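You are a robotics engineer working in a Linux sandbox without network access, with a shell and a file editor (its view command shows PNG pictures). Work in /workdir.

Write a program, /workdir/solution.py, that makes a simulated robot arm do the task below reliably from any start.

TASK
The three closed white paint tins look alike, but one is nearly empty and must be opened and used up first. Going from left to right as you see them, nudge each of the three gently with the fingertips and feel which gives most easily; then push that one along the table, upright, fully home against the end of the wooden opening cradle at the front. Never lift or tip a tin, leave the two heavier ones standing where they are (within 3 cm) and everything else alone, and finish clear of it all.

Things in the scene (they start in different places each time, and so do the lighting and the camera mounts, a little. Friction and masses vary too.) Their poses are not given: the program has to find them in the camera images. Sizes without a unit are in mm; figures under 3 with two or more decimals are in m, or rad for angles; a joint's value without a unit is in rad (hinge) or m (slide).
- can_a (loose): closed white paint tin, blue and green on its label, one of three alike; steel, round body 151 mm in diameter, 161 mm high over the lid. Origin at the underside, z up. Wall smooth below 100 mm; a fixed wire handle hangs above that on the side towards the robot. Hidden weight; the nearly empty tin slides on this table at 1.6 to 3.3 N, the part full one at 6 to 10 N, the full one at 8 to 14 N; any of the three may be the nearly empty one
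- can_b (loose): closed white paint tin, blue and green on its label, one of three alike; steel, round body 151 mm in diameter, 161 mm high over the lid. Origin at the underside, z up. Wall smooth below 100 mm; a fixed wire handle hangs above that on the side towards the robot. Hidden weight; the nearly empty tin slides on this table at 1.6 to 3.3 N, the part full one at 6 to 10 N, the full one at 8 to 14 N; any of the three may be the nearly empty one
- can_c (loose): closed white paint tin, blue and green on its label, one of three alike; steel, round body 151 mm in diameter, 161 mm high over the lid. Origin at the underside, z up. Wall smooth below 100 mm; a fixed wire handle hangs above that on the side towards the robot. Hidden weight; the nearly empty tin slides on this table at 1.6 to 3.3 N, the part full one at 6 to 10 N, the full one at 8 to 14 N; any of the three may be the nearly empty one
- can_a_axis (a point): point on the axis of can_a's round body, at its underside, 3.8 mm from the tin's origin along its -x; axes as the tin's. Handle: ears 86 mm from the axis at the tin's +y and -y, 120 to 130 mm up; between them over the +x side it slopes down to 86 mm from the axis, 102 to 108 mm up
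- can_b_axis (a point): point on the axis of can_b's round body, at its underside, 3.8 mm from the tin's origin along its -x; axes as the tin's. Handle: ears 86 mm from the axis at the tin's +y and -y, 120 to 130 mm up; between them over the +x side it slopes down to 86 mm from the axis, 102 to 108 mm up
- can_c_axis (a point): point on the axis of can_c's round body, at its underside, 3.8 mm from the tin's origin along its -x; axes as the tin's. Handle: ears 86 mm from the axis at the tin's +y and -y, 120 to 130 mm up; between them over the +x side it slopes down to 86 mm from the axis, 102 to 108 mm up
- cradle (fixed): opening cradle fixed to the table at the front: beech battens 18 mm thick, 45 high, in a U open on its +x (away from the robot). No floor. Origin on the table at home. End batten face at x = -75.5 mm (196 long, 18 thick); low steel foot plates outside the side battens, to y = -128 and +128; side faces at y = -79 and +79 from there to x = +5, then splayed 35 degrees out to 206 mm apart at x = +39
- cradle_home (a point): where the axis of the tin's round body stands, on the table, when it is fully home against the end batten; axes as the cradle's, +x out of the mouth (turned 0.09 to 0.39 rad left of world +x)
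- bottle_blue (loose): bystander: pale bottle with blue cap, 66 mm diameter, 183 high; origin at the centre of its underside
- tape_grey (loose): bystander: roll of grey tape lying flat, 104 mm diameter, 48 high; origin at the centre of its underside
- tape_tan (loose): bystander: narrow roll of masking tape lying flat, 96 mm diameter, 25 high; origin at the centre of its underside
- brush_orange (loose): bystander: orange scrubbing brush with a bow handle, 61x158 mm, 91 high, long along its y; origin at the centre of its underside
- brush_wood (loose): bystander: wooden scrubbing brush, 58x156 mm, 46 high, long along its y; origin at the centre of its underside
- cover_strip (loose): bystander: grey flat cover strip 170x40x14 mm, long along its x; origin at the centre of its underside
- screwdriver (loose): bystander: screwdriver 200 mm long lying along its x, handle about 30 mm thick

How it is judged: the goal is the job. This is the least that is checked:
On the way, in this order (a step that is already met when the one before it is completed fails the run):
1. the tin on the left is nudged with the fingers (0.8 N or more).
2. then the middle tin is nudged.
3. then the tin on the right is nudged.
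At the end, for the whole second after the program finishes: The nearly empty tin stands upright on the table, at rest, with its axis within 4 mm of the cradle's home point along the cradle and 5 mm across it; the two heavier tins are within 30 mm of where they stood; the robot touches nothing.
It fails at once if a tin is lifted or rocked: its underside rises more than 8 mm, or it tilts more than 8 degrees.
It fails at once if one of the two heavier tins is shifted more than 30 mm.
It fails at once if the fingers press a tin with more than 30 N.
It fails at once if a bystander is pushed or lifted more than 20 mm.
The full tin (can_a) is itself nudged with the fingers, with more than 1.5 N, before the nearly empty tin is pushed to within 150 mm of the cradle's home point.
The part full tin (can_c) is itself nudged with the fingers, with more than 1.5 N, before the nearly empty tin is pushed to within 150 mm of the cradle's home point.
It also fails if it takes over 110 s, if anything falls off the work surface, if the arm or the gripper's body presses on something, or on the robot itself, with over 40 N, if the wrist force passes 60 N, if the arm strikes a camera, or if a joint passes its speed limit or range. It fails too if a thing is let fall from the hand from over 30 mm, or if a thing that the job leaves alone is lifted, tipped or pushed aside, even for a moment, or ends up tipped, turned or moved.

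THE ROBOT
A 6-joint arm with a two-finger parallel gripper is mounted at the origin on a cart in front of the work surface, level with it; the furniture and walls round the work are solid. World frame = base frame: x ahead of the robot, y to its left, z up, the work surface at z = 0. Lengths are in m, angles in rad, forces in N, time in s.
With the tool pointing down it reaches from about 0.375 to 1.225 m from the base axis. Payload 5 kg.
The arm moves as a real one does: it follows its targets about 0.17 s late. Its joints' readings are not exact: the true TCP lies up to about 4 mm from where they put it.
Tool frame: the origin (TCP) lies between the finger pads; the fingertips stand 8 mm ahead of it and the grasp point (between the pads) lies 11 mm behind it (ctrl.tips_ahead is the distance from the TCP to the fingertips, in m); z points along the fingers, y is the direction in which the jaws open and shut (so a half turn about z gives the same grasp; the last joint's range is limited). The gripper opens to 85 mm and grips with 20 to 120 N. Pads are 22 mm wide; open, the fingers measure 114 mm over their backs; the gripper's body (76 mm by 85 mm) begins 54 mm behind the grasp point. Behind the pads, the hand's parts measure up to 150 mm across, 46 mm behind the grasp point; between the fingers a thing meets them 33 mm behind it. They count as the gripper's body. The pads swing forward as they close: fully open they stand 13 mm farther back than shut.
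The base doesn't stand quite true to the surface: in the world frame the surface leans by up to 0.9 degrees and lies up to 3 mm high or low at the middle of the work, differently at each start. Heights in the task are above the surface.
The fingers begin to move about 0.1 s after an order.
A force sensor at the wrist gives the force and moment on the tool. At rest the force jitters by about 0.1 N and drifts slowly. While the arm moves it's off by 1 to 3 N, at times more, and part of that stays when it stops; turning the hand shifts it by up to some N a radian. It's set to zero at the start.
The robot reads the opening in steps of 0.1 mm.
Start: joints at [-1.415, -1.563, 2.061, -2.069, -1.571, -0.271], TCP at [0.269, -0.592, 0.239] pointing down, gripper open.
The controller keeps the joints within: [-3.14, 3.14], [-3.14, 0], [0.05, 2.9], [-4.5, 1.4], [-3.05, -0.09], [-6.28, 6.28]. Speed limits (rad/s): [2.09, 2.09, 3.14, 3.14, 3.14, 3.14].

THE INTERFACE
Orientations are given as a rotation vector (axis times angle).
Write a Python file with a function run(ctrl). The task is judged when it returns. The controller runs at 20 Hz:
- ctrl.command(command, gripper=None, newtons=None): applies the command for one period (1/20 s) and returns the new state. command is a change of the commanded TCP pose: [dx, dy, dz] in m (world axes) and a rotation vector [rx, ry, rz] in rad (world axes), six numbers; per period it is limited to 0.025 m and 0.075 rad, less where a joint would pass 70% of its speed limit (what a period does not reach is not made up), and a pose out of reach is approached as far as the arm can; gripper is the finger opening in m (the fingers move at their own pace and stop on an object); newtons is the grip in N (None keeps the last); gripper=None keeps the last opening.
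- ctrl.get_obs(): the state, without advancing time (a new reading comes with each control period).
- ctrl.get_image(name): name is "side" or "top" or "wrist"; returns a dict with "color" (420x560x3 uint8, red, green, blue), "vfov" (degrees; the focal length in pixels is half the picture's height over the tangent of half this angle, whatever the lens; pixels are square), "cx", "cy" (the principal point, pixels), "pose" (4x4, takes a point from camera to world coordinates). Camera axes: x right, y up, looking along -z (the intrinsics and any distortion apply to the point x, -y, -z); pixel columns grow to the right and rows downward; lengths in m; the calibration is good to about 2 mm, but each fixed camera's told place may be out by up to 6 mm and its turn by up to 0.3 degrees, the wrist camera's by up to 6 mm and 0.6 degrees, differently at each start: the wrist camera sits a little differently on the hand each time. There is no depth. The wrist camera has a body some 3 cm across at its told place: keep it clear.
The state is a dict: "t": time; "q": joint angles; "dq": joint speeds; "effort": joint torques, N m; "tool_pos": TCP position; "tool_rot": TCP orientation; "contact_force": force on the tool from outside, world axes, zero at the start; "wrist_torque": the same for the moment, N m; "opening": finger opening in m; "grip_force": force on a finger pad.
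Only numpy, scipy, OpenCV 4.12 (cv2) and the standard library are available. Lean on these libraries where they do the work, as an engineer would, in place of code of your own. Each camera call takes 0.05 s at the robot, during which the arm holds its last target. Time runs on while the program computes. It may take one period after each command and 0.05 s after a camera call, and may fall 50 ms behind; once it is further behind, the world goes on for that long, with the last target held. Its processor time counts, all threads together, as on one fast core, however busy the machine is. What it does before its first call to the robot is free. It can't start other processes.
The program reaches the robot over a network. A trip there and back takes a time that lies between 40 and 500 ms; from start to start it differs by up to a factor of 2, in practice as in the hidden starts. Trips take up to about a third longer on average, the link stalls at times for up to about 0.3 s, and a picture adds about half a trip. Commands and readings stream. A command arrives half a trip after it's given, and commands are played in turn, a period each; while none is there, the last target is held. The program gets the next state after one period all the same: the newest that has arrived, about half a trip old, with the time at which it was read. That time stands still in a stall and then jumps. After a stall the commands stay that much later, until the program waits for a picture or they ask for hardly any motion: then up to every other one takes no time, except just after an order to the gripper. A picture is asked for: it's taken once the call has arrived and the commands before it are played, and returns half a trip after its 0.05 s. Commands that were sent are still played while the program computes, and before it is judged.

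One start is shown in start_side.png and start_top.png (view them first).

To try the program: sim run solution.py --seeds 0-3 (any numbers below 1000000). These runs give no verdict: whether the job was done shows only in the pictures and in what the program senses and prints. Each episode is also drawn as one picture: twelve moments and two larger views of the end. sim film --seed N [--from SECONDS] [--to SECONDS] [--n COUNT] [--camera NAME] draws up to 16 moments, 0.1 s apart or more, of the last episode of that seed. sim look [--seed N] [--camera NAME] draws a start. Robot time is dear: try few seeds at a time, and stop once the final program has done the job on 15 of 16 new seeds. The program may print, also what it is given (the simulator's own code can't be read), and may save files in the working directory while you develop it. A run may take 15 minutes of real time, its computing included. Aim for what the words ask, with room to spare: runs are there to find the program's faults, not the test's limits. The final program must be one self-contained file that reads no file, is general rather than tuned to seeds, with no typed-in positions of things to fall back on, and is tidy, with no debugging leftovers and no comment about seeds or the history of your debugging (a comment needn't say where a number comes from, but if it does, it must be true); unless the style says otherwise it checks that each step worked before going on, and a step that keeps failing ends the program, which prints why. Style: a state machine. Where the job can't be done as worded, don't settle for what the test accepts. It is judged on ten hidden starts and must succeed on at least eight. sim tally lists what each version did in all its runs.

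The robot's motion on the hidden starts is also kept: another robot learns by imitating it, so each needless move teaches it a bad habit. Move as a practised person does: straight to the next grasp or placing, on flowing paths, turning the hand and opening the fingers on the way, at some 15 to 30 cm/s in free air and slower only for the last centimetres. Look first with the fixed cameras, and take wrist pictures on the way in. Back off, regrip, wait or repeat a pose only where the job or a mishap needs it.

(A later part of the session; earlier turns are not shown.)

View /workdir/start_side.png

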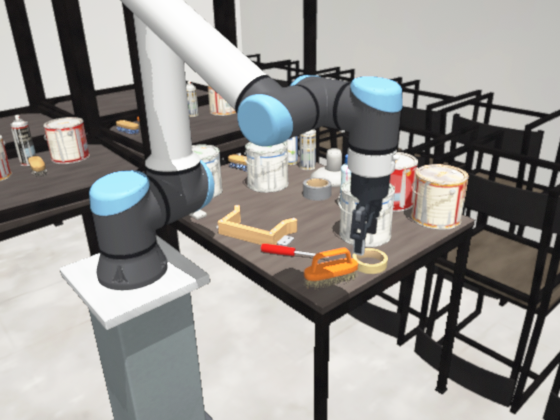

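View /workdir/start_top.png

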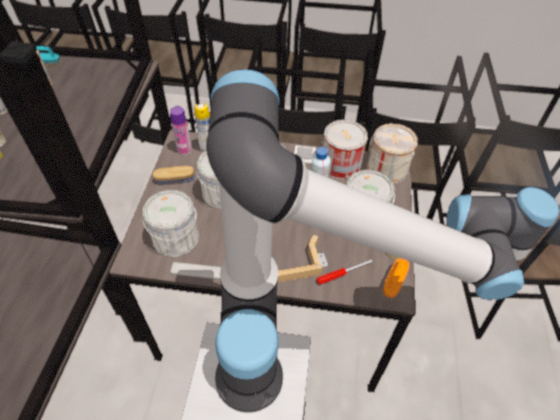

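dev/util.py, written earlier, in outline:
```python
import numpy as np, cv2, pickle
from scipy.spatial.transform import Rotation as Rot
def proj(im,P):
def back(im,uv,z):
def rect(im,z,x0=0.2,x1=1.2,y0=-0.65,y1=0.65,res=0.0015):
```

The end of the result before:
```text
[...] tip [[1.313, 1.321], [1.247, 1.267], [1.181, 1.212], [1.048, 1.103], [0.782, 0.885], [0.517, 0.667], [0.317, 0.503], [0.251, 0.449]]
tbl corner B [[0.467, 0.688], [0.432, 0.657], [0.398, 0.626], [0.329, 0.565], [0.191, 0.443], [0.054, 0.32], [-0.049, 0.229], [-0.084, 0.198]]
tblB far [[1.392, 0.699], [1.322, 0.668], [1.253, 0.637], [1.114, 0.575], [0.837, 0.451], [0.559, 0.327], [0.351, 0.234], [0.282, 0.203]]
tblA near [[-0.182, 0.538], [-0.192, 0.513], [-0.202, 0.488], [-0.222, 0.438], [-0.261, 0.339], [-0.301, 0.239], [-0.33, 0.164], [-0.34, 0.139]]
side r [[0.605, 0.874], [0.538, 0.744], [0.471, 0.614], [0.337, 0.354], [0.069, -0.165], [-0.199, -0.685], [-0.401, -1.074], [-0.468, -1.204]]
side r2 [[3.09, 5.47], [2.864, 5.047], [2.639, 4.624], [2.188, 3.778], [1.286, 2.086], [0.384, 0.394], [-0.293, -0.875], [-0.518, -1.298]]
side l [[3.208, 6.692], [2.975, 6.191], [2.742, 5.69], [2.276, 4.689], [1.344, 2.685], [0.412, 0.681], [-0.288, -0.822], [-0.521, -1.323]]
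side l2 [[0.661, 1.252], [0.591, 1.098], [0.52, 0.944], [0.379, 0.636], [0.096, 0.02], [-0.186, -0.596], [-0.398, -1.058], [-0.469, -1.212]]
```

```bash
cd /workdir/dev; cat > v4.py <<'E'
from util import *
import glob
import matplotlib; matplotlib.use('Agg'); import matplotlib.pyplot as plt
fig,ax=plt.subplots(3,3,figsize=(18,10))
for k,f in enumerate(sorted(glob.glob('p1_*.pkl'))):
    D=pickle.load(open(f,'rb'));L=D['log']
    t=np.array([l[0]['t'] for l in L])
    ax[0,k].plot(t,[l[0]['contact_force'] for l in L],'.-');ax[1,k].plot(t,[l[0]['dq'] for l in L]);ax[2,k].plot(t,[l[0]['tool_pos']-l[1] for l in L],'.-')
plt.tight_layout();plt.savefig('m.png')
E
python3 v4.py; cat > v5.py <<'E'
from util import *
import glob
def chroma(im):
    c=cv2.GaussianBlur(im['color'].astype('f4'),(0,0),0.8)+4
    l=np.log(c);return np.dstack([l[...,0]-l[...,1],l[...,1]-l[...,2],l[...,1]])
rows=[]
for f in sorted(glob.glob('p1_*.pkl')):
    D=pickle.load(open(f,'rb'))
    V=[D['top'],D['side'],D['ims'][0]['wrist'],D['ims'][2]['wrist']]
    r=[]
    for im in V:
        c=chroma(im)
        X,Y=np.meshgrid(np.arange(.35,.8,.01),np.arange(-.4,.4,.01));uv=proj(im,np.stack([X,Y,0*X],-1)).reshape(-1,2).astype(int)
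        uv=uv[(uv[:,0]>=0)&(uv[:,0]<560)&(uv[:,1]>=0)&(uv[:,1]<420)]
        s=c[uv[:,1],uv[:,0]];s=s[(s[:,0]>.06)&(s[:,0]<.25)&(s[:,1]<.25)]
        m=np.median(s,0);print(m,np.median(abs(s-m),0),len(s)/len(uv))
        d=c-m
        r.append(np.clip(128+d*[800,500,120],0,255).astype('u1'))
    rows.append(np.hstack(r))
cv2.imwrite('m2.png',np.vstack(rows)[...,::-1])
E
python3 v5.py
```

```text
[0.1172 0.1031 4.8831] [0.006  0.0052 0.0229] 0.2375
[0.1078 0.0764 4.9378] [0.0049 0.0035 0.0217] 0.4730978260869565
[0.1597 0.1119 4.7747] [0.0062 0.0064 0.0303] 0.5173501577287066
[0.1588 0.111  4.7779] [0.007 0.004 0.027] 0.6454144188327612
[0.1033 0.0738 4.9422] [0.0054 0.0038 0.0265] 0.27880434782608693
[0.0767 0.0426 4.9541] [0.0046 0.0041 0.0231] 0.46005434782608695
[0.1283 0.0873 4.7518] [0.0068 0.0053 0.0356] 0.49149874055415615
[0.131  0.0858 4.6684] [0.0056 0.0044 0.0463] 0.624816086316822
[0.1052 0.0469 4.8802] [0.0055 0.0043 0.0185] 0.30842391304347827
[0.089  0.0461 4.9639] [0.0046 0.0023 0.0181] 0.48940217391304347
[0.1216 0.0917 4.7413] [0.0067 0.0046 0.0386] 0.4946372239747634
[0.1229 0.0932 4.8016] [0.0057 0.0049 0.0256] 0.5862745098039216
Traceback (most recent call last):
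  File "/workdir/dev/v4.py", line 3, in <module>
    import matplotlib; matplotlib.use('Agg'); import matplotlib.pyplot as plt
    ^^^^^^^^^^^^^^^^^
ModuleNotFoundError: No module named 'matplotlib'
```

```bash
cd /workdir/dev; cat >> util.py <<'E'
def plot(t,Y,title='',w=900,h=260,marks=()):
    t=np.asarray(t);Y=np.asarray(Y).reshape(len(t),-1);im=np.full((h,w,3),255,'u1')
    lo,hi=Y.min(),Y.max()+1e-9
    fx=lambda x:(50+(x-t[0])/(t[-1]-t[0])*(w-60));fy=lambda y:(h-20-(y-lo)/(hi-lo)*(h-35))
    def ticks(a,b,n):
        s=10**np.floor(np.log10((b-a)/n));s*=min(k for k in (1,2,5,10) if (b-a)/(s*k)<=n);return np.arange(np.ceil(a/s)*s,b,s)
    for y in ticks(lo,hi,10): cv2.line(im,(50,int(fy(y))),(w,int(fy(y))),(225,)*3);cv2.putText(im,'%.3g'%(y if abs(y)>1e-9 else 0),(0,int(fy(y))+4),0,.4,(0,0,0))
    for x in ticks(t[0],t[-1],20): cv2.line(im,(int(fx(x)),0),(int(fx(x)),h-20),(225,)*3);cv2.putText(im,'%.3g'%x,(int(fx(x))-8,h-5),0,.4,(0,0,0))
    for k,c in zip(range(Y.shape[1]),[(0,0,255),(0,160,0),(255,0,0),(0,160,220),(200,0,200),(0,0,0)]):
        cv2.polylines(im,[np.c_[fx(t),fy(Y[:,k])].astype('i4')],False,c,1,cv2.LINE_AA)
    cv2.putText(im,title,(55,12),0,.45,(0,0,0));return im
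E
cat > v4.py <<'E'
from util import *
import glob
C=[]
for k,f in enumerate(sorted(glob.glob('p1_*.pkl'))):
    D=pickle.load(open(f,'rb'));L=D['log']
    t=np.array([l[0]['t'] for l in L])
    C.append(np.vstack([plot(t,[l[0]['contact_force'] for l in L],'F',600),plot(t,[l[0]['dq'] for l in L],'dq',600),plot(t,[l[0]['tool_pos']-l[1] for l in L],'err',600)]))
cv2.imwrite('m.png',np.hstack(C))
E
python3 v4.py
```

View /workdir/dev/m.png

View /workdir/dev/m2.png

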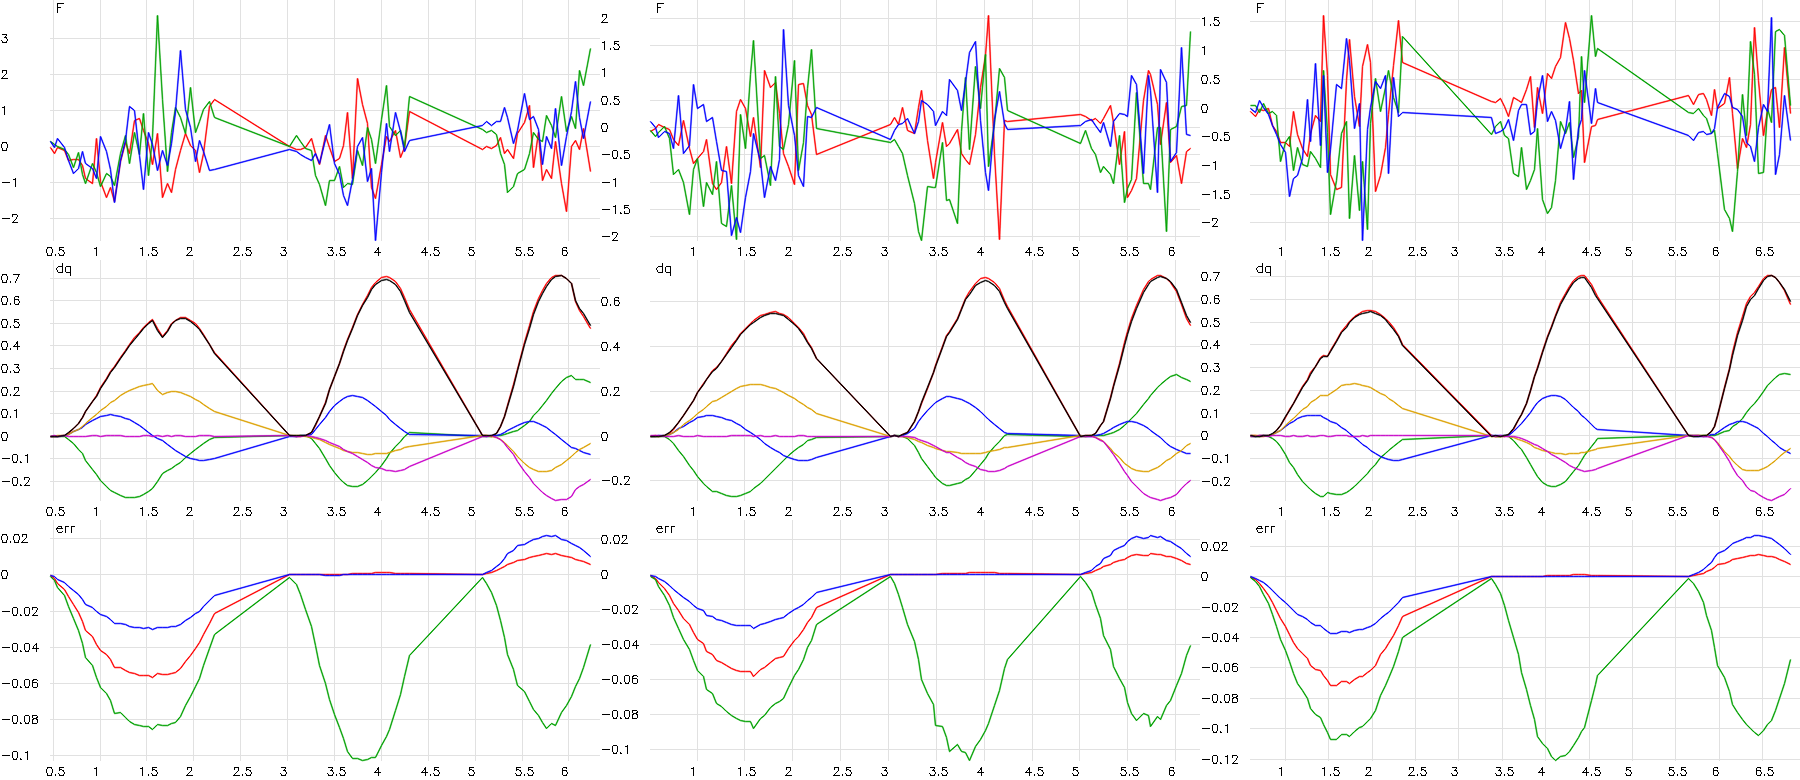

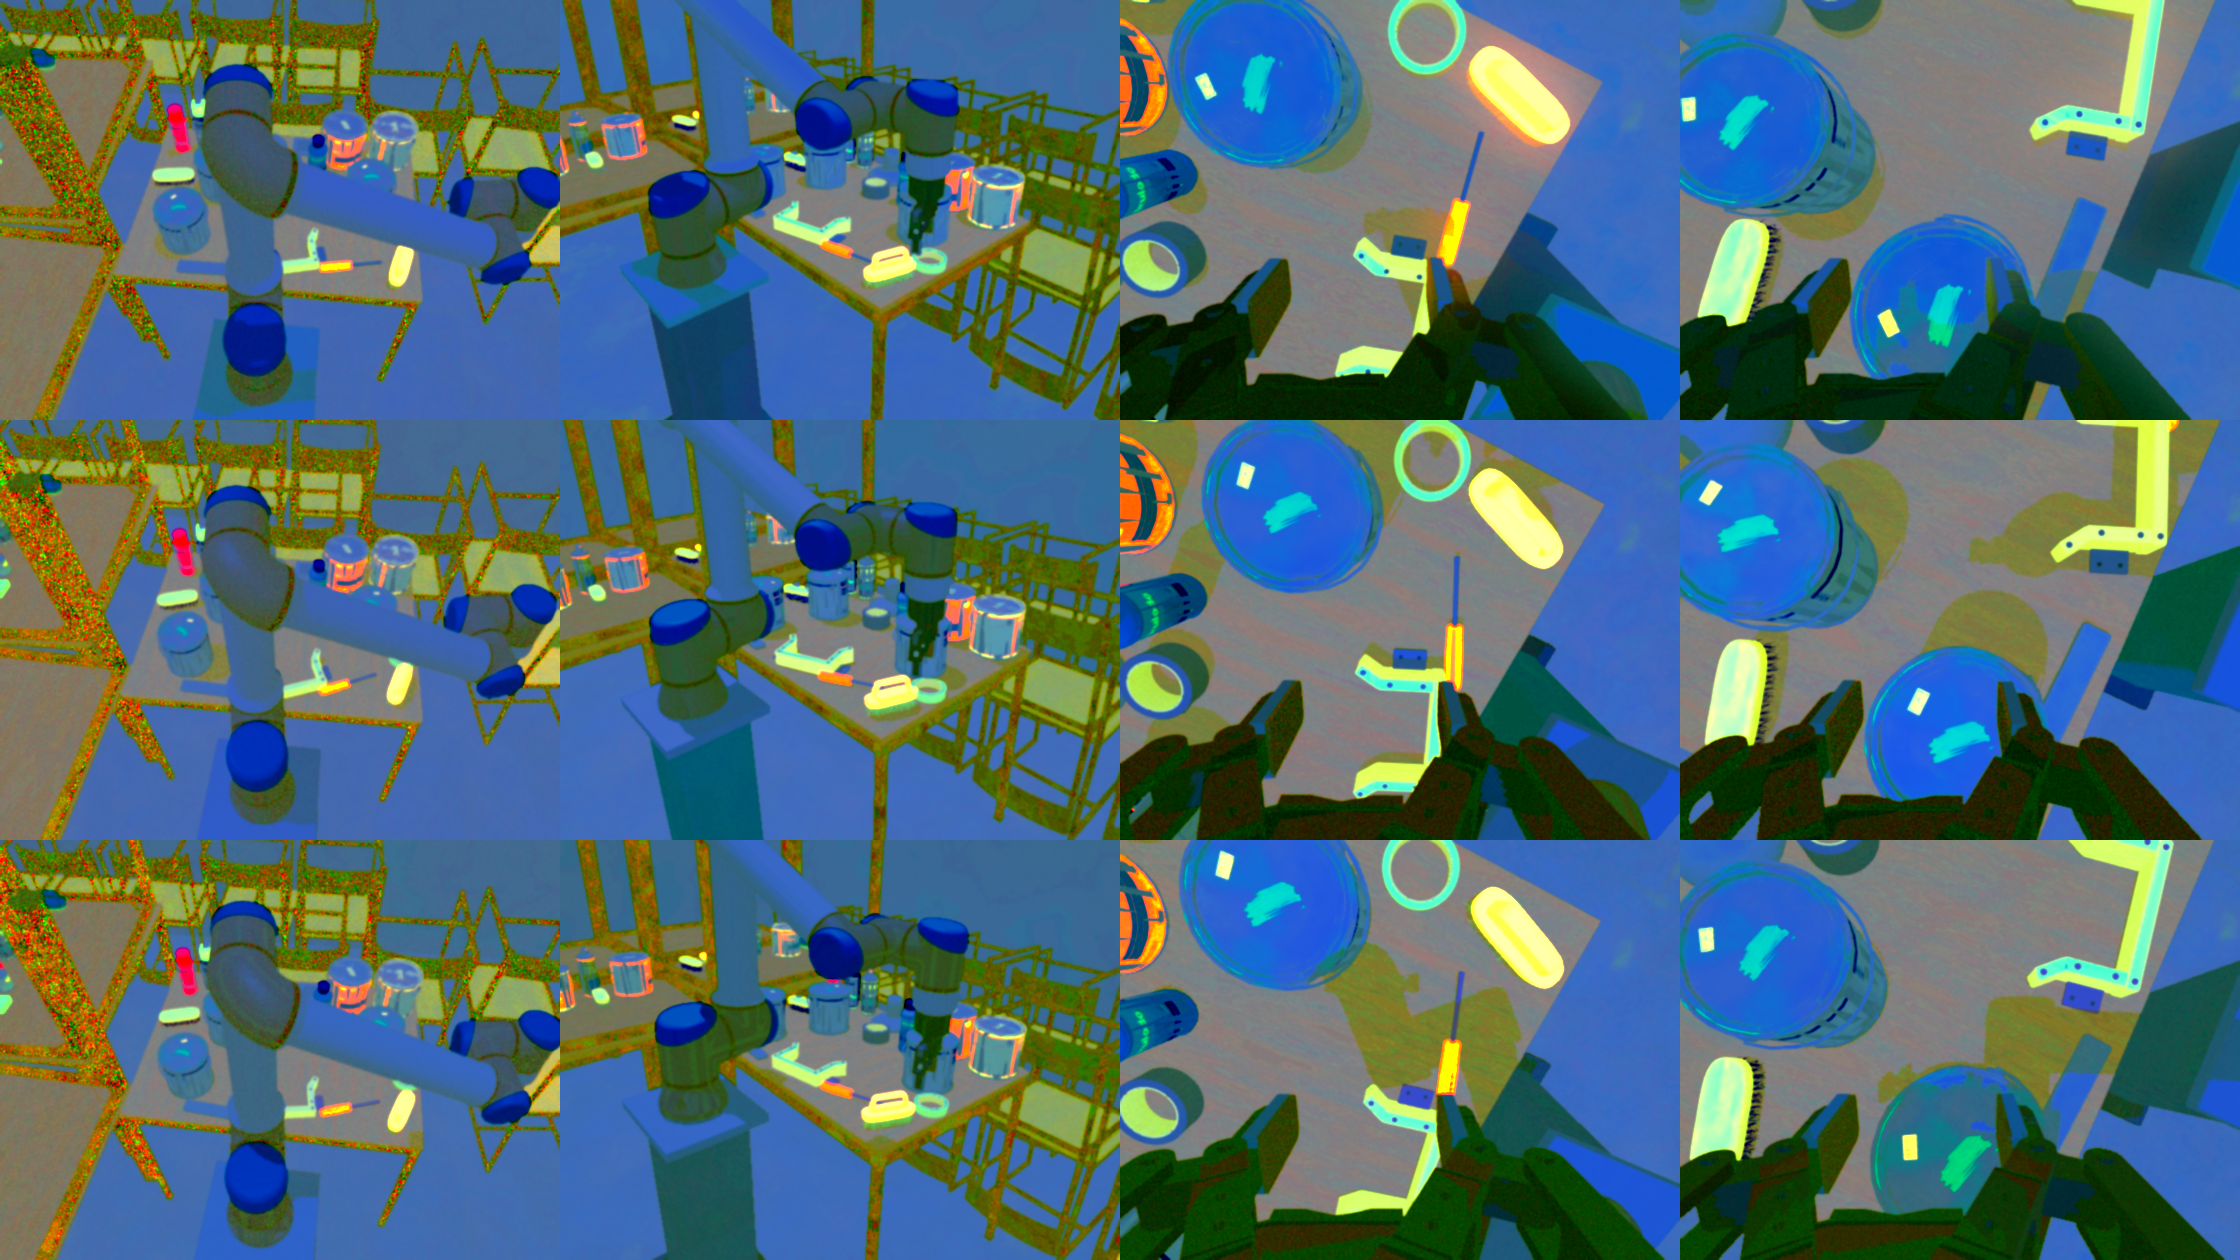

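```bash
cd /workdir/dev; cat > vision.py <<'E'
import cv2
import numpy as np
from scipy.spatial.transform import Rotation

cv2.setNumThreads(1)

# ---------------------------------------------------------------- known shapes (m)
TIN_R, TIN_H = 0.0755, 0.161
HANDLE_R, HANDLE_Z = 0.086, 0.132
CRADLE_H = 0.045
_HALF = [(-0.0755, 0.079), (0.005, 0.079), (0.039, 0.103), (0.0287, 0.1177), (-0.0007, 0.097), (-0.0935, 0.097)]
CRADLE = np.array(_HALF + [(x, -y) for x, y in reversed(_HALF)])  # outline, anticlockwise
CRADLE_YAWS = np.arange(0.04, 0.45, 0.04)
PAD_HALF_WIDTH = 0.011
OPENING = 0.060
TIPS_AHEAD = 0.003

# The part of the work surface that is mapped, and the size of a map cell.
MAP_LO, MAP_HI, CELL = np.array([0.20, -0.64]), np.array([1.00, 0.64]), 0.004
GRID = np.stack(np.meshgrid(*[np.arange(a, b, CELL) for a, b in zip(MAP_LO, MAP_HI)], indexing="ij"), -1)
MAP_MID = (MAP_LO + MAP_HI) / 2


def unit(angle):
    return np.stack([np.cos(angle), np.sin(angle)], -1)


def lift(xy, z):
    xy = np.asarray(xy, float)
    return np.concatenate([xy, np.broadcast_to(z, xy.shape[:-1])[..., None]], -1)


def turned(xy, angle):
    c, s = np.cos(angle), np.sin(angle)
    return np.asarray(xy) @ np.array([[c, s], [-s, c]])


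def sample(image, uv):
    uv = np.ascontiguousarray(uv, np.float32)
    return cv2.remap(image, uv, None, cv2.INTER_LINEAR)


class View:
    """One picture, its camera, and its pixels sorted by colour relative to the table's."""

    def __init__(self, name, shot):
        self.name = name
        self.told = self.pose = np.array(shot["pose"])
        rgb = cv2.GaussianBlur(shot["color"].astype(np.float32), (0, 0), 0.7) + 4
        self.size = rgb.shape[1::-1]
        self.focal = rgb.shape[0] / 2 / np.tan(np.radians(shot["vfov"]) / 2)
        self.centre = np.array([shot["cx"], shot["cy"]]) - 0.5
        r, g, b = cv2.split(rgb)
        red, yellow, light = cv2.log(r / g), cv2.log(g / b), cv2.log(g)
        uv = self.project(lift(GRID[30:150:3, 50:-50:3], 0))
        seen = np.stack([sample(c, uv).ravel() for c in (red, yellow, light)], 1)
        brown = seen[(seen[:, 0] > 0.06) & (seen[:, 0] < 0.25) & (seen[:, 1] < 0.25) & (seen[:, 2] > 4)]
        red0, yellow0, light0 = np.median(brown, 0).tolist()
        red, yellow, light = red - red0, yellow - yellow0, light - light0
        self.table = ((red > -0.045) & (red < 0.12) & (yellow > -0.04) & (yellow < 0.09)
                      & (light > -0.95) & (light < 0.3)).astype(np.float32)
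        self.white = ((red < -0.05) & (abs(yellow + 0.04) < 0.12) & (light > -0.6)).astype(np.float32)
        self.green = ((red < -0.17) & (yellow > 0.02) & (light > -0.5)).astype(np.float32)
        self.beech = ((yellow > 0.15) & (yellow < 0.7) & (red > -0.15) & (red < 0.25) & (light > -0.6)).astype(np.float32)
        self.lit = (light > -0.75).astype(np.float32)
        self.contrast = {"tin": g * float(np.exp(red0)) - r, "cradle": g - b * float(np.exp(yellow0)), "finger": -g}

    def to_camera(self, points):
        return (points - self.pose[:3, 3]) @ self.pose[:3, :3]

    def project(self, points):
        c = self.to_camera(points)
        return self.centre + self.focal * c[..., :2] * (1, -1) / np.maximum(-c[..., 2:], 1e-3)

    def plan_view(self, image, z):
        corners = np.array([[0, 0], [50, 0], [50, 50], [0, 50]]) + (100, 80)
        uv = self.project(lift(GRID[corners[:, 1], corners[:, 0]], z))
        warp = cv2.getPerspectiveTransform(corners.astype(np.float32), uv.astype(np.float32))
        return cv2.warpPerspective(image, warp, GRID.shape[1::-1], flags=cv2.INTER_LINEAR | cv2.WARP_INVERSE_MAP)


def cells(xy):
    return np.round((np.asarray(xy) - MAP_LO) / CELL).astype(np.int32)


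def find_cradle(view):
    seen = view.plan_view(view.beech, 0.006) * view.plan_view(view.beech, CRADLE_H - 0.006)
    seen = cv2.GaussianBlur(seen, (0, 0), 1)
    half, best = 36, (0, None)
    for yaw in CRADLE_YAWS:
        shape = np.zeros((2 * half + 1,) * 2, np.float32)
        cv2.fillPoly(shape, [np.round(turned(CRADLE, yaw)[:, ::-1] / CELL + half).astype(np.int32)], 1)
        _, score, _, (j, i) = cv2.minMaxLoc(cv2.matchTemplate(seen, cv2.GaussianBlur(shape, (0, 0), 1), cv2.TM_CCOEFF_NORMED))
        if score > best[0]:
            best = score, np.r_[GRID[i + half, j + half], yaw]
    print('cradle score', best)
    return best[1] if best[0] > 0.5 else None


def find_tins(views):
    """Lids: a green paint smear in the middle of a white disc."""
    offsets = np.hypot(*np.mgrid[-16:17, -16:17]) * CELL
    middle, ring = (offsets < 0.028).astype(np.float32), ((offsets > 0.036) & (offsets < 0.062)).astype(np.float32)
    score = np.zeros(GRID.shape[:2], np.float32)
    for view in views:
        green = cv2.GaussianBlur(cv2.filter2D(view.plan_view(view.green, TIN_H), -1, middle / middle.sum()), (0, 0), 2)
        white = cv2.filter2D(view.plan_view(view.white, TIN_H), -1, ring / ring.sum())
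        score = np.maximum(score, green * white * (white > 0.6))
    tins = []
    while score.max() > 0.06:
        tins.append(GRID[np.unravel_index(score.argmax(), score.shape)]); print('tin', tins[-1], score.max())
        score[np.linalg.norm(GRID - tins[-1], axis=-1) < 1.8 * TIN_R] = 0
    return np.array(sorted(tins[:3], key=lambda p: -p[1]))


class Scene:
    """Tins, cradle, table plane and camera errors, fitted together to outlines in all the pictures."""

    CAMERAS = ("wrist", "top", "side")

    def __init__(self, cradle, tins):
        self.cradle, self.tins = np.array(cradle), np.array(tins)
        self.plane = np.zeros(3)
        self.errors = np.zeros((3, 6))

    def height(self, xy):
        return self.plane[0] + (np.asarray(xy) - MAP_MID) @ self.plane[1:]

    def to_world(self, points):
        xy, z = points[..., :2], points[..., 2]
        return lift(xy - z[..., None] * self.plane[1:], z + self.height(xy))

    def correct(self, view):
        error = self.errors[self.CAMERAS.index(view.name)]
        shift = np.eye(4)
        shift[:3, :3], shift[:3, 3] = Rotation.from_rotvec(error[3:]).as_matrix(), error[:3]
        view.pose = view.told @ shift

    def tin_outline(self, view, k):
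        """Silhouette points of a tin and the outward direction at each."""
        eye = view.pose[:2, 3] - self.tins[k]
        out = unit(np.linspace(0, 2 * np.pi, 60, endpoint=False))
        facing = out @ eye > TIN_R
        return lift(self.tins[k] + TIN_R * out, np.where(facing, 0.001, TIN_H - 0.001)), lift(unit(np.arctan2(out[:, 1], out[:, 0]) + np.pi / 2), 0)

    def cradle_outline(self, view):
        corners = self.cradle[:2] + turned(CRADLE, self.cradle[2])
        points, tangents = [], []
        for a, b in zip(corners, np.roll(corners, -1, 0)):
            length = np.linalg.norm(b - a)
            along = (b - a) / length
            xy = a + np.arange(0.005, length - 0.004, 0.008)[:, None] * along
            facing = (view.pose[:2, 3] - xy) @ (along[1], -along[0]) > 0
            points.append(lift(xy, np.where(facing, 0, CRADLE_H)))
            tangents.append(np.tile(np.r_[along, 0], (len(xy), 1)))
        return np.vstack(points), np.vstack(tangents)

    @staticmethod
    def edges(view, kind, points, tangents, reach):
        """Look across an outline for the edge. Returns which points have one, its offset in pixels
        and the gradient of that offset with respect to the point in the camera's frame."""
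        uv = view.project(points)
        along = view.project(points + 1e-3 * tangents) - uv
        normal = along[:, ::-1] * (-1, 1) / np.linalg.norm(along, axis=1, keepdims=True)
        c = view.to_camera(points)
        scale = view.focal / np.maximum(-c[:, 2], 1e-3)
        span = np.clip(reach * np.median(scale), 2.5, 30)
        steps = np.arange(-span - 3, span + 3.01, 0.5)
        lines = uv[:, None] + steps[:, None] * normal[:, None]
        inner, outer = {"tin": (view.white, view.table), "cradle": (view.beech, view.table), "finger": (1 - view.lit, view.lit)}[kind]
        profile = sample(view.contrast[kind], lines)
        drop = profile[:, 5:-7] - profile[:, 7:-5]
        valid = (sample(inner, lines)[:, :-12] > 0.5) & (sample(outer, lines)[:, 12:] > 0.5)
        strength = np.clip(drop, 0, None) * valid
        peak = strength.argmax(1)
        weight = strength * (abs(np.arange(drop.shape[1]) - peak[:, None]) <= 2)
        offset = weight @ steps[6:-6] / (weight.sum(1) + 1e-9)
        found = (strength.max(1) > 1.5) & (uv > 5).all(1) & (uv < np.array(view.size) - 6).all(1)
        flat = normal * (1, -1)
        gradient = scale[:, None] * lift(flat, (flat * c[:, :2]).sum(1) * scale / view.focal)
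        return found, offset, gradient, c, uv + offset[:, None] * normal

    def fit(self, views, reaches=(0.025, 0.015, 0.008, 0.005, 0.004)):
        """Robust Gauss-Newton. Unknowns: 3 tins, cradle, plane, 3 cameras."""
        spread = np.r_[[1] * 9, 0.002, 0.008, 0.008, [0.003] * 3, [0.005] * 3, ([0.003] * 3 + [0.0025] * 3) * 2]
        for reach in reaches:
            rows, offsets, sigmas = [], [], []
            self.support = np.zeros(4)
            self.dbg = []
            for view in views:
                self.correct(view)
                camera = 12 + 6 * self.CAMERAS.index(view.name)
                for k in range(5):
                    if k == 4:
                        if view.name != "wrist":
                            continue
                        world, tangents = view.fingers
                    else:
                        points, tangents = self.cradle_outline(view) if k == 3 else self.tin_outline(view, k)
                        world = self.to_world(points)
                    found, offset, gradient, c, hit = self.edges(view, ("tin", "tin", "tin", "cradle", "finger")[k], world, tangents, reach if k < 4 else min(reach, 0.008))
                    if found.sum() < 6:
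                        continue
                    self.dbg.append((view, k, view.project(world), hit[found], offset[found]))
                    row = np.zeros((len(found), 30))
                    row[:, camera:camera + 6] = -np.c_[gradient, np.cross(c, gradient)]
                    if k < 4:
                        g = gradient @ view.pose[:3, :3].T
                        row[:, 2 * k:2 * k + 2] = g[:, :2]
                        row[:, 9] = g[:, 2]
                        row[:, 10:12] = g[:, 2:] * (points[:, :2] - MAP_MID) - g[:, :2] * points[:, 2:]
                        if k == 3:
                            row[:, 8] = np.cross(lift(points[:, :2] - self.cradle[:2], 0), g)[:, 2]
                        self.support[k] += (found & (abs(offset) < 1.5)).sum()
                    rows.append(row[found])
                    offsets.append(offset[found])
                    sigmas.append(np.full(found.sum(), max(0.7, 0.2 * reach * np.median(np.linalg.norm(gradient, axis=1)))))
            rows, offsets, sigmas = np.vstack(rows), np.concatenate(offsets), np.concatenate(sigmas)
            prior = np.r_[np.zeros(9), self.plane, self.errors.ravel()]
            step = np.zeros(30)
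            for _ in range(5):
                weights = 1 / (1 + ((offsets - rows @ step) / sigmas) ** 2) / (3 * sigmas) ** 2
                info = rows.T * weights @ rows + np.diag(spread ** -2.0)
                step = np.linalg.solve(info, rows.T * weights @ offsets - prior / spread ** 2)
            self.tins += step[:6].reshape(3, 2)
            self.cradle += step[6:9]
            self.plane += step[9:12]
            self.errors += step[12:].reshape(3, 6)
        self.sd = np.sqrt(np.diag(np.linalg.inv(info)))
        for view in views:
            self.correct(view)
E
cat > t1.py <<'E'
from util import *
from vision import *
import glob,time
D0=pickle.load(open('p0_24823.pkl','rb'))
rows=[]
for f in sorted(glob.glob('p1_*.pkl')):
    D=pickle.load(open(f,'rb'));t0=time.process_time()
    V=[View('top',D['top']),View('side',D['side'])]+[View('wrist',v['wrist']) for v in D['ims']]
    t1=time.process_time()
    X=np.array([[0,.9603,.2788,.0693],[1,0,0,.016],[0,.2788,-.9603,-.1344],[0,0,0,1]])
    for v in V[2:]:
        T=v.told@np.linalg.inv(X)
        x=np.linspace(-.008,.008,8)
        P=np.vstack([np.c_[x,0*x+s*.03,0*x+.003] for s in (1,-1)]);Tn=np.vstack([np.tile([s,0,0],(8,1)) for s in (1,-1)])
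        v.fingers=(P@T[:3,:3].T+T[:3,3],-Tn@T[:3,:3].T)
    c=find_cradle(V[1]);t2=time.process_time();tins=find_tins(V);t3=time.process_time()
    S=Scene(c,tins);S.fit(V);t4=time.process_time()
    print(t1-t0,t2-t1,t3-t2,t4-t3);print(S.tins,S.cradle,S.plane,S.support,'\n',S.errors*1e3,'\n',S.sd*1e3)
    I={id(v):im['color'][...,::-1].copy() for v,im in zip(V,[D['top'],D['side']]+[v['wrist'] for v in D['ims']])}
    for v,k,uv,hit,off in S.dbg:
        print('  ',v.name,k,len(off),np.median(off).round(2),np.median(abs(off)).round(2),end=';')
        for p in uv: cv2.circle(I[id(v)],tuple(np.clip(p*16,-1e5,1e5).astype(int).tolist()),8,(0,0,255),-1,8,4)
        for p in hit: cv2.circle(I[id(v)],tuple((p*16).astype(int).tolist()),8,(0,255,0),-1,8,4)
    print()
    rows.append(np.hstack(list(I.values())[1:]))
cv2.imwrite('m.png',np.vstack(rows))
E
OPENBLAS_NUM_THREADS=1 python3 t1.py
```

View /workdir/dev/m.png

```text
cradle score (1.0, array([ 0.84 , -0.256,  0.04 ]))
tin [ 0.636 -0.292] 0.37126353
tin [0.676 0.236] 0.3559294
tin [0.456 0.312] 0.2751162
tin [0.668 0.068] 0.07829896
0.037764403 0.013362285999999945 0.047211981000000014 0.06741725000000004
[[ 0.4467  0.3112]
 [ 0.6755  0.233 ]
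 [ 0.6303 -0.2939]] [ 0.84  -0.256  0.04 ] [ 0.0011 -0.009  -0.0085] [117.  87.  56.   0.] 
 [[ 3.4567  0.419  -2.785   0.0904 -0.8941 -1.6895]
 [ 1.0655  2.722  -1.2276  2.9843 -1.2507 -0.8061]
 [-1.9274  2.8281 -0.1685  3.3269  2.5057  0.4999]] 
 [   1.9241    2.3598    2.1217    2.6753    2.0619    2.7472 1000.
 1000.     1000.        1.4823    5.9571    3.7809    0.8059    2.3957
    1.6499    3.7254    4.0445    4.2382    2.5913    2.4852    2.8281
    1.6687    1.8195    2.2935    2.6313    2.5342    2.9527    1.5586
    1.7543    2.368 ]
   top 0 59 0.57 0.83;   top 1 21 0.43 0.44;   top 2 21 0.34 0.97;   side 0 23 0.1 0.46;   side 1 32 0.38 0.38;   side 2 23 0.55 0.58;   wrist 2 45 1.23 1.23;   wrist 4 12 0.79 0.79;   wrist 0 24 0.06 0.46;   wrist 1 17 0.44 0.47;   wrist 4 12 0.81 0.81;   wrist 0 35 1.18 1.22;   wrist 1 33 0.56 1.11;   wrist 4 7 0.7 0.7;
cradle score (1.0, array([0.644, 0.104, 0.04 ]))
tin [0.676 0.232] 0.38339287
tin [ 0.608 -0.296] 0.35274532
tin [0.444 0.312] 0.25832912
tin [0.688 0.096] 0.112069376
tin [ 0.644 -0.164] 0.07664529
0.06201972 0.011395782000000021 0.04591851899999999 0.06252095000000002
[[ 0.4384  0.3131]
 [ 0.6802  0.2289]
 [ 0.6098 -0.2965]] [0.644 0.104 0.04 ] [ 0.0029 -0.0048 -0.0044] [116.  87.  67.   0.] 
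 [[-1.1637  0.694  -1.7615 -2.5168  1.6798  0.3359]
 [-0.784  -0.96   -0.8989 -1.0232  0.7767  0.1982]
 [ 0.0352 -0.7662 -0.3751 -1.4043 -0.0307  0.3363]] 
 [   1.8926    2.4156    2.0854    2.6897    2.0525    2.668  1000.
 1000.     1000.        1.4495    5.8911    3.8459    0.7769    2.3957
    1.5725    3.7214    4.0324    4.2016    2.6034    2.4882    2.8262
    1.64      1.8066    2.2512    2.6284    2.5539    2.9462    1.5545
    1.7426    2.3987]
   top 0 59 0.61 0.61;   top 1 20 0.01 0.1;   top 2 29 0.99 1.0;   side 0 21 0.03 0.13;   side 1 35 -0.02 0.34;   side 2 18 1.01 1.01;   wrist 2 51 0.86 0.86;   wrist 4 13 0.95 1.05;   wrist 0 25 0.42 0.42;   wrist 1 19 0.88 0.88;   wrist 4 12 1.03 1.03;   wrist 0 33 0.27 1.72;   wrist 1 33 1.34 1.34;   wrist 4 11 1.01 1.01;
cradle score (1.0, array([0.596, 0.232, 0.04 ]))
tin [0.668 0.224] 0.37511787
tin [ 0.628 -0.308] 0.35017827
tin [0.42  0.304] 0.25002766
tin [0.66  0.068] 0.087328315
0.01762262400000003 0.011377281999999989 0.044631116000000026 0.059487822999999995
[[ 0.4339  0.3071]
 [ 0.6693  0.2186]
 [ 0.6325 -0.3134]] [0.596 0.232 0.04 ] [ 0.0004 -0.0018 -0.0026] [106.  99.  57.   0.] 
 [[-0.8631  1.2532 -2.9749  1.7966 -2.8916  1.317 ]
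 [-0.3601  2.0615 -0.8562  2.4015  0.3174 -0.6072]
 [-0.7205  2.9156 -0.0618  3.4112  1.0141  0.1399]] 
 [   1.8964    2.5167    1.9984    2.6762    2.1324    2.769  1000.
 1000.     1000.        1.4548    5.6225    3.8401    0.7105    2.381
    1.4331    3.827     4.0595    4.067     2.6079    2.4826    2.8596
    1.6422    1.8246    2.2759    2.6285    2.5267    2.9161    1.54
    1.7607    2.3706]
   top 0 57 0.53 0.53;   top 1 21 0.02 0.03;   top 2 28 1.68 1.76;   side 0 18 0.46 0.47;   side 1 42 -0.01 0.35;   side 2 23 0.4 0.41;   wrist 2 40 1.04 1.04;   wrist 4 16 0.3 0.3;   wrist 0 25 0.05 0.29;   wrist 1 19 0.1 0.2;   wrist 4 16 0.26 0.26;   wrist 0 28 0.74 2.18;   wrist 1 32 0.79 1.0;   wrist 4 16 0.06 0.21;
```

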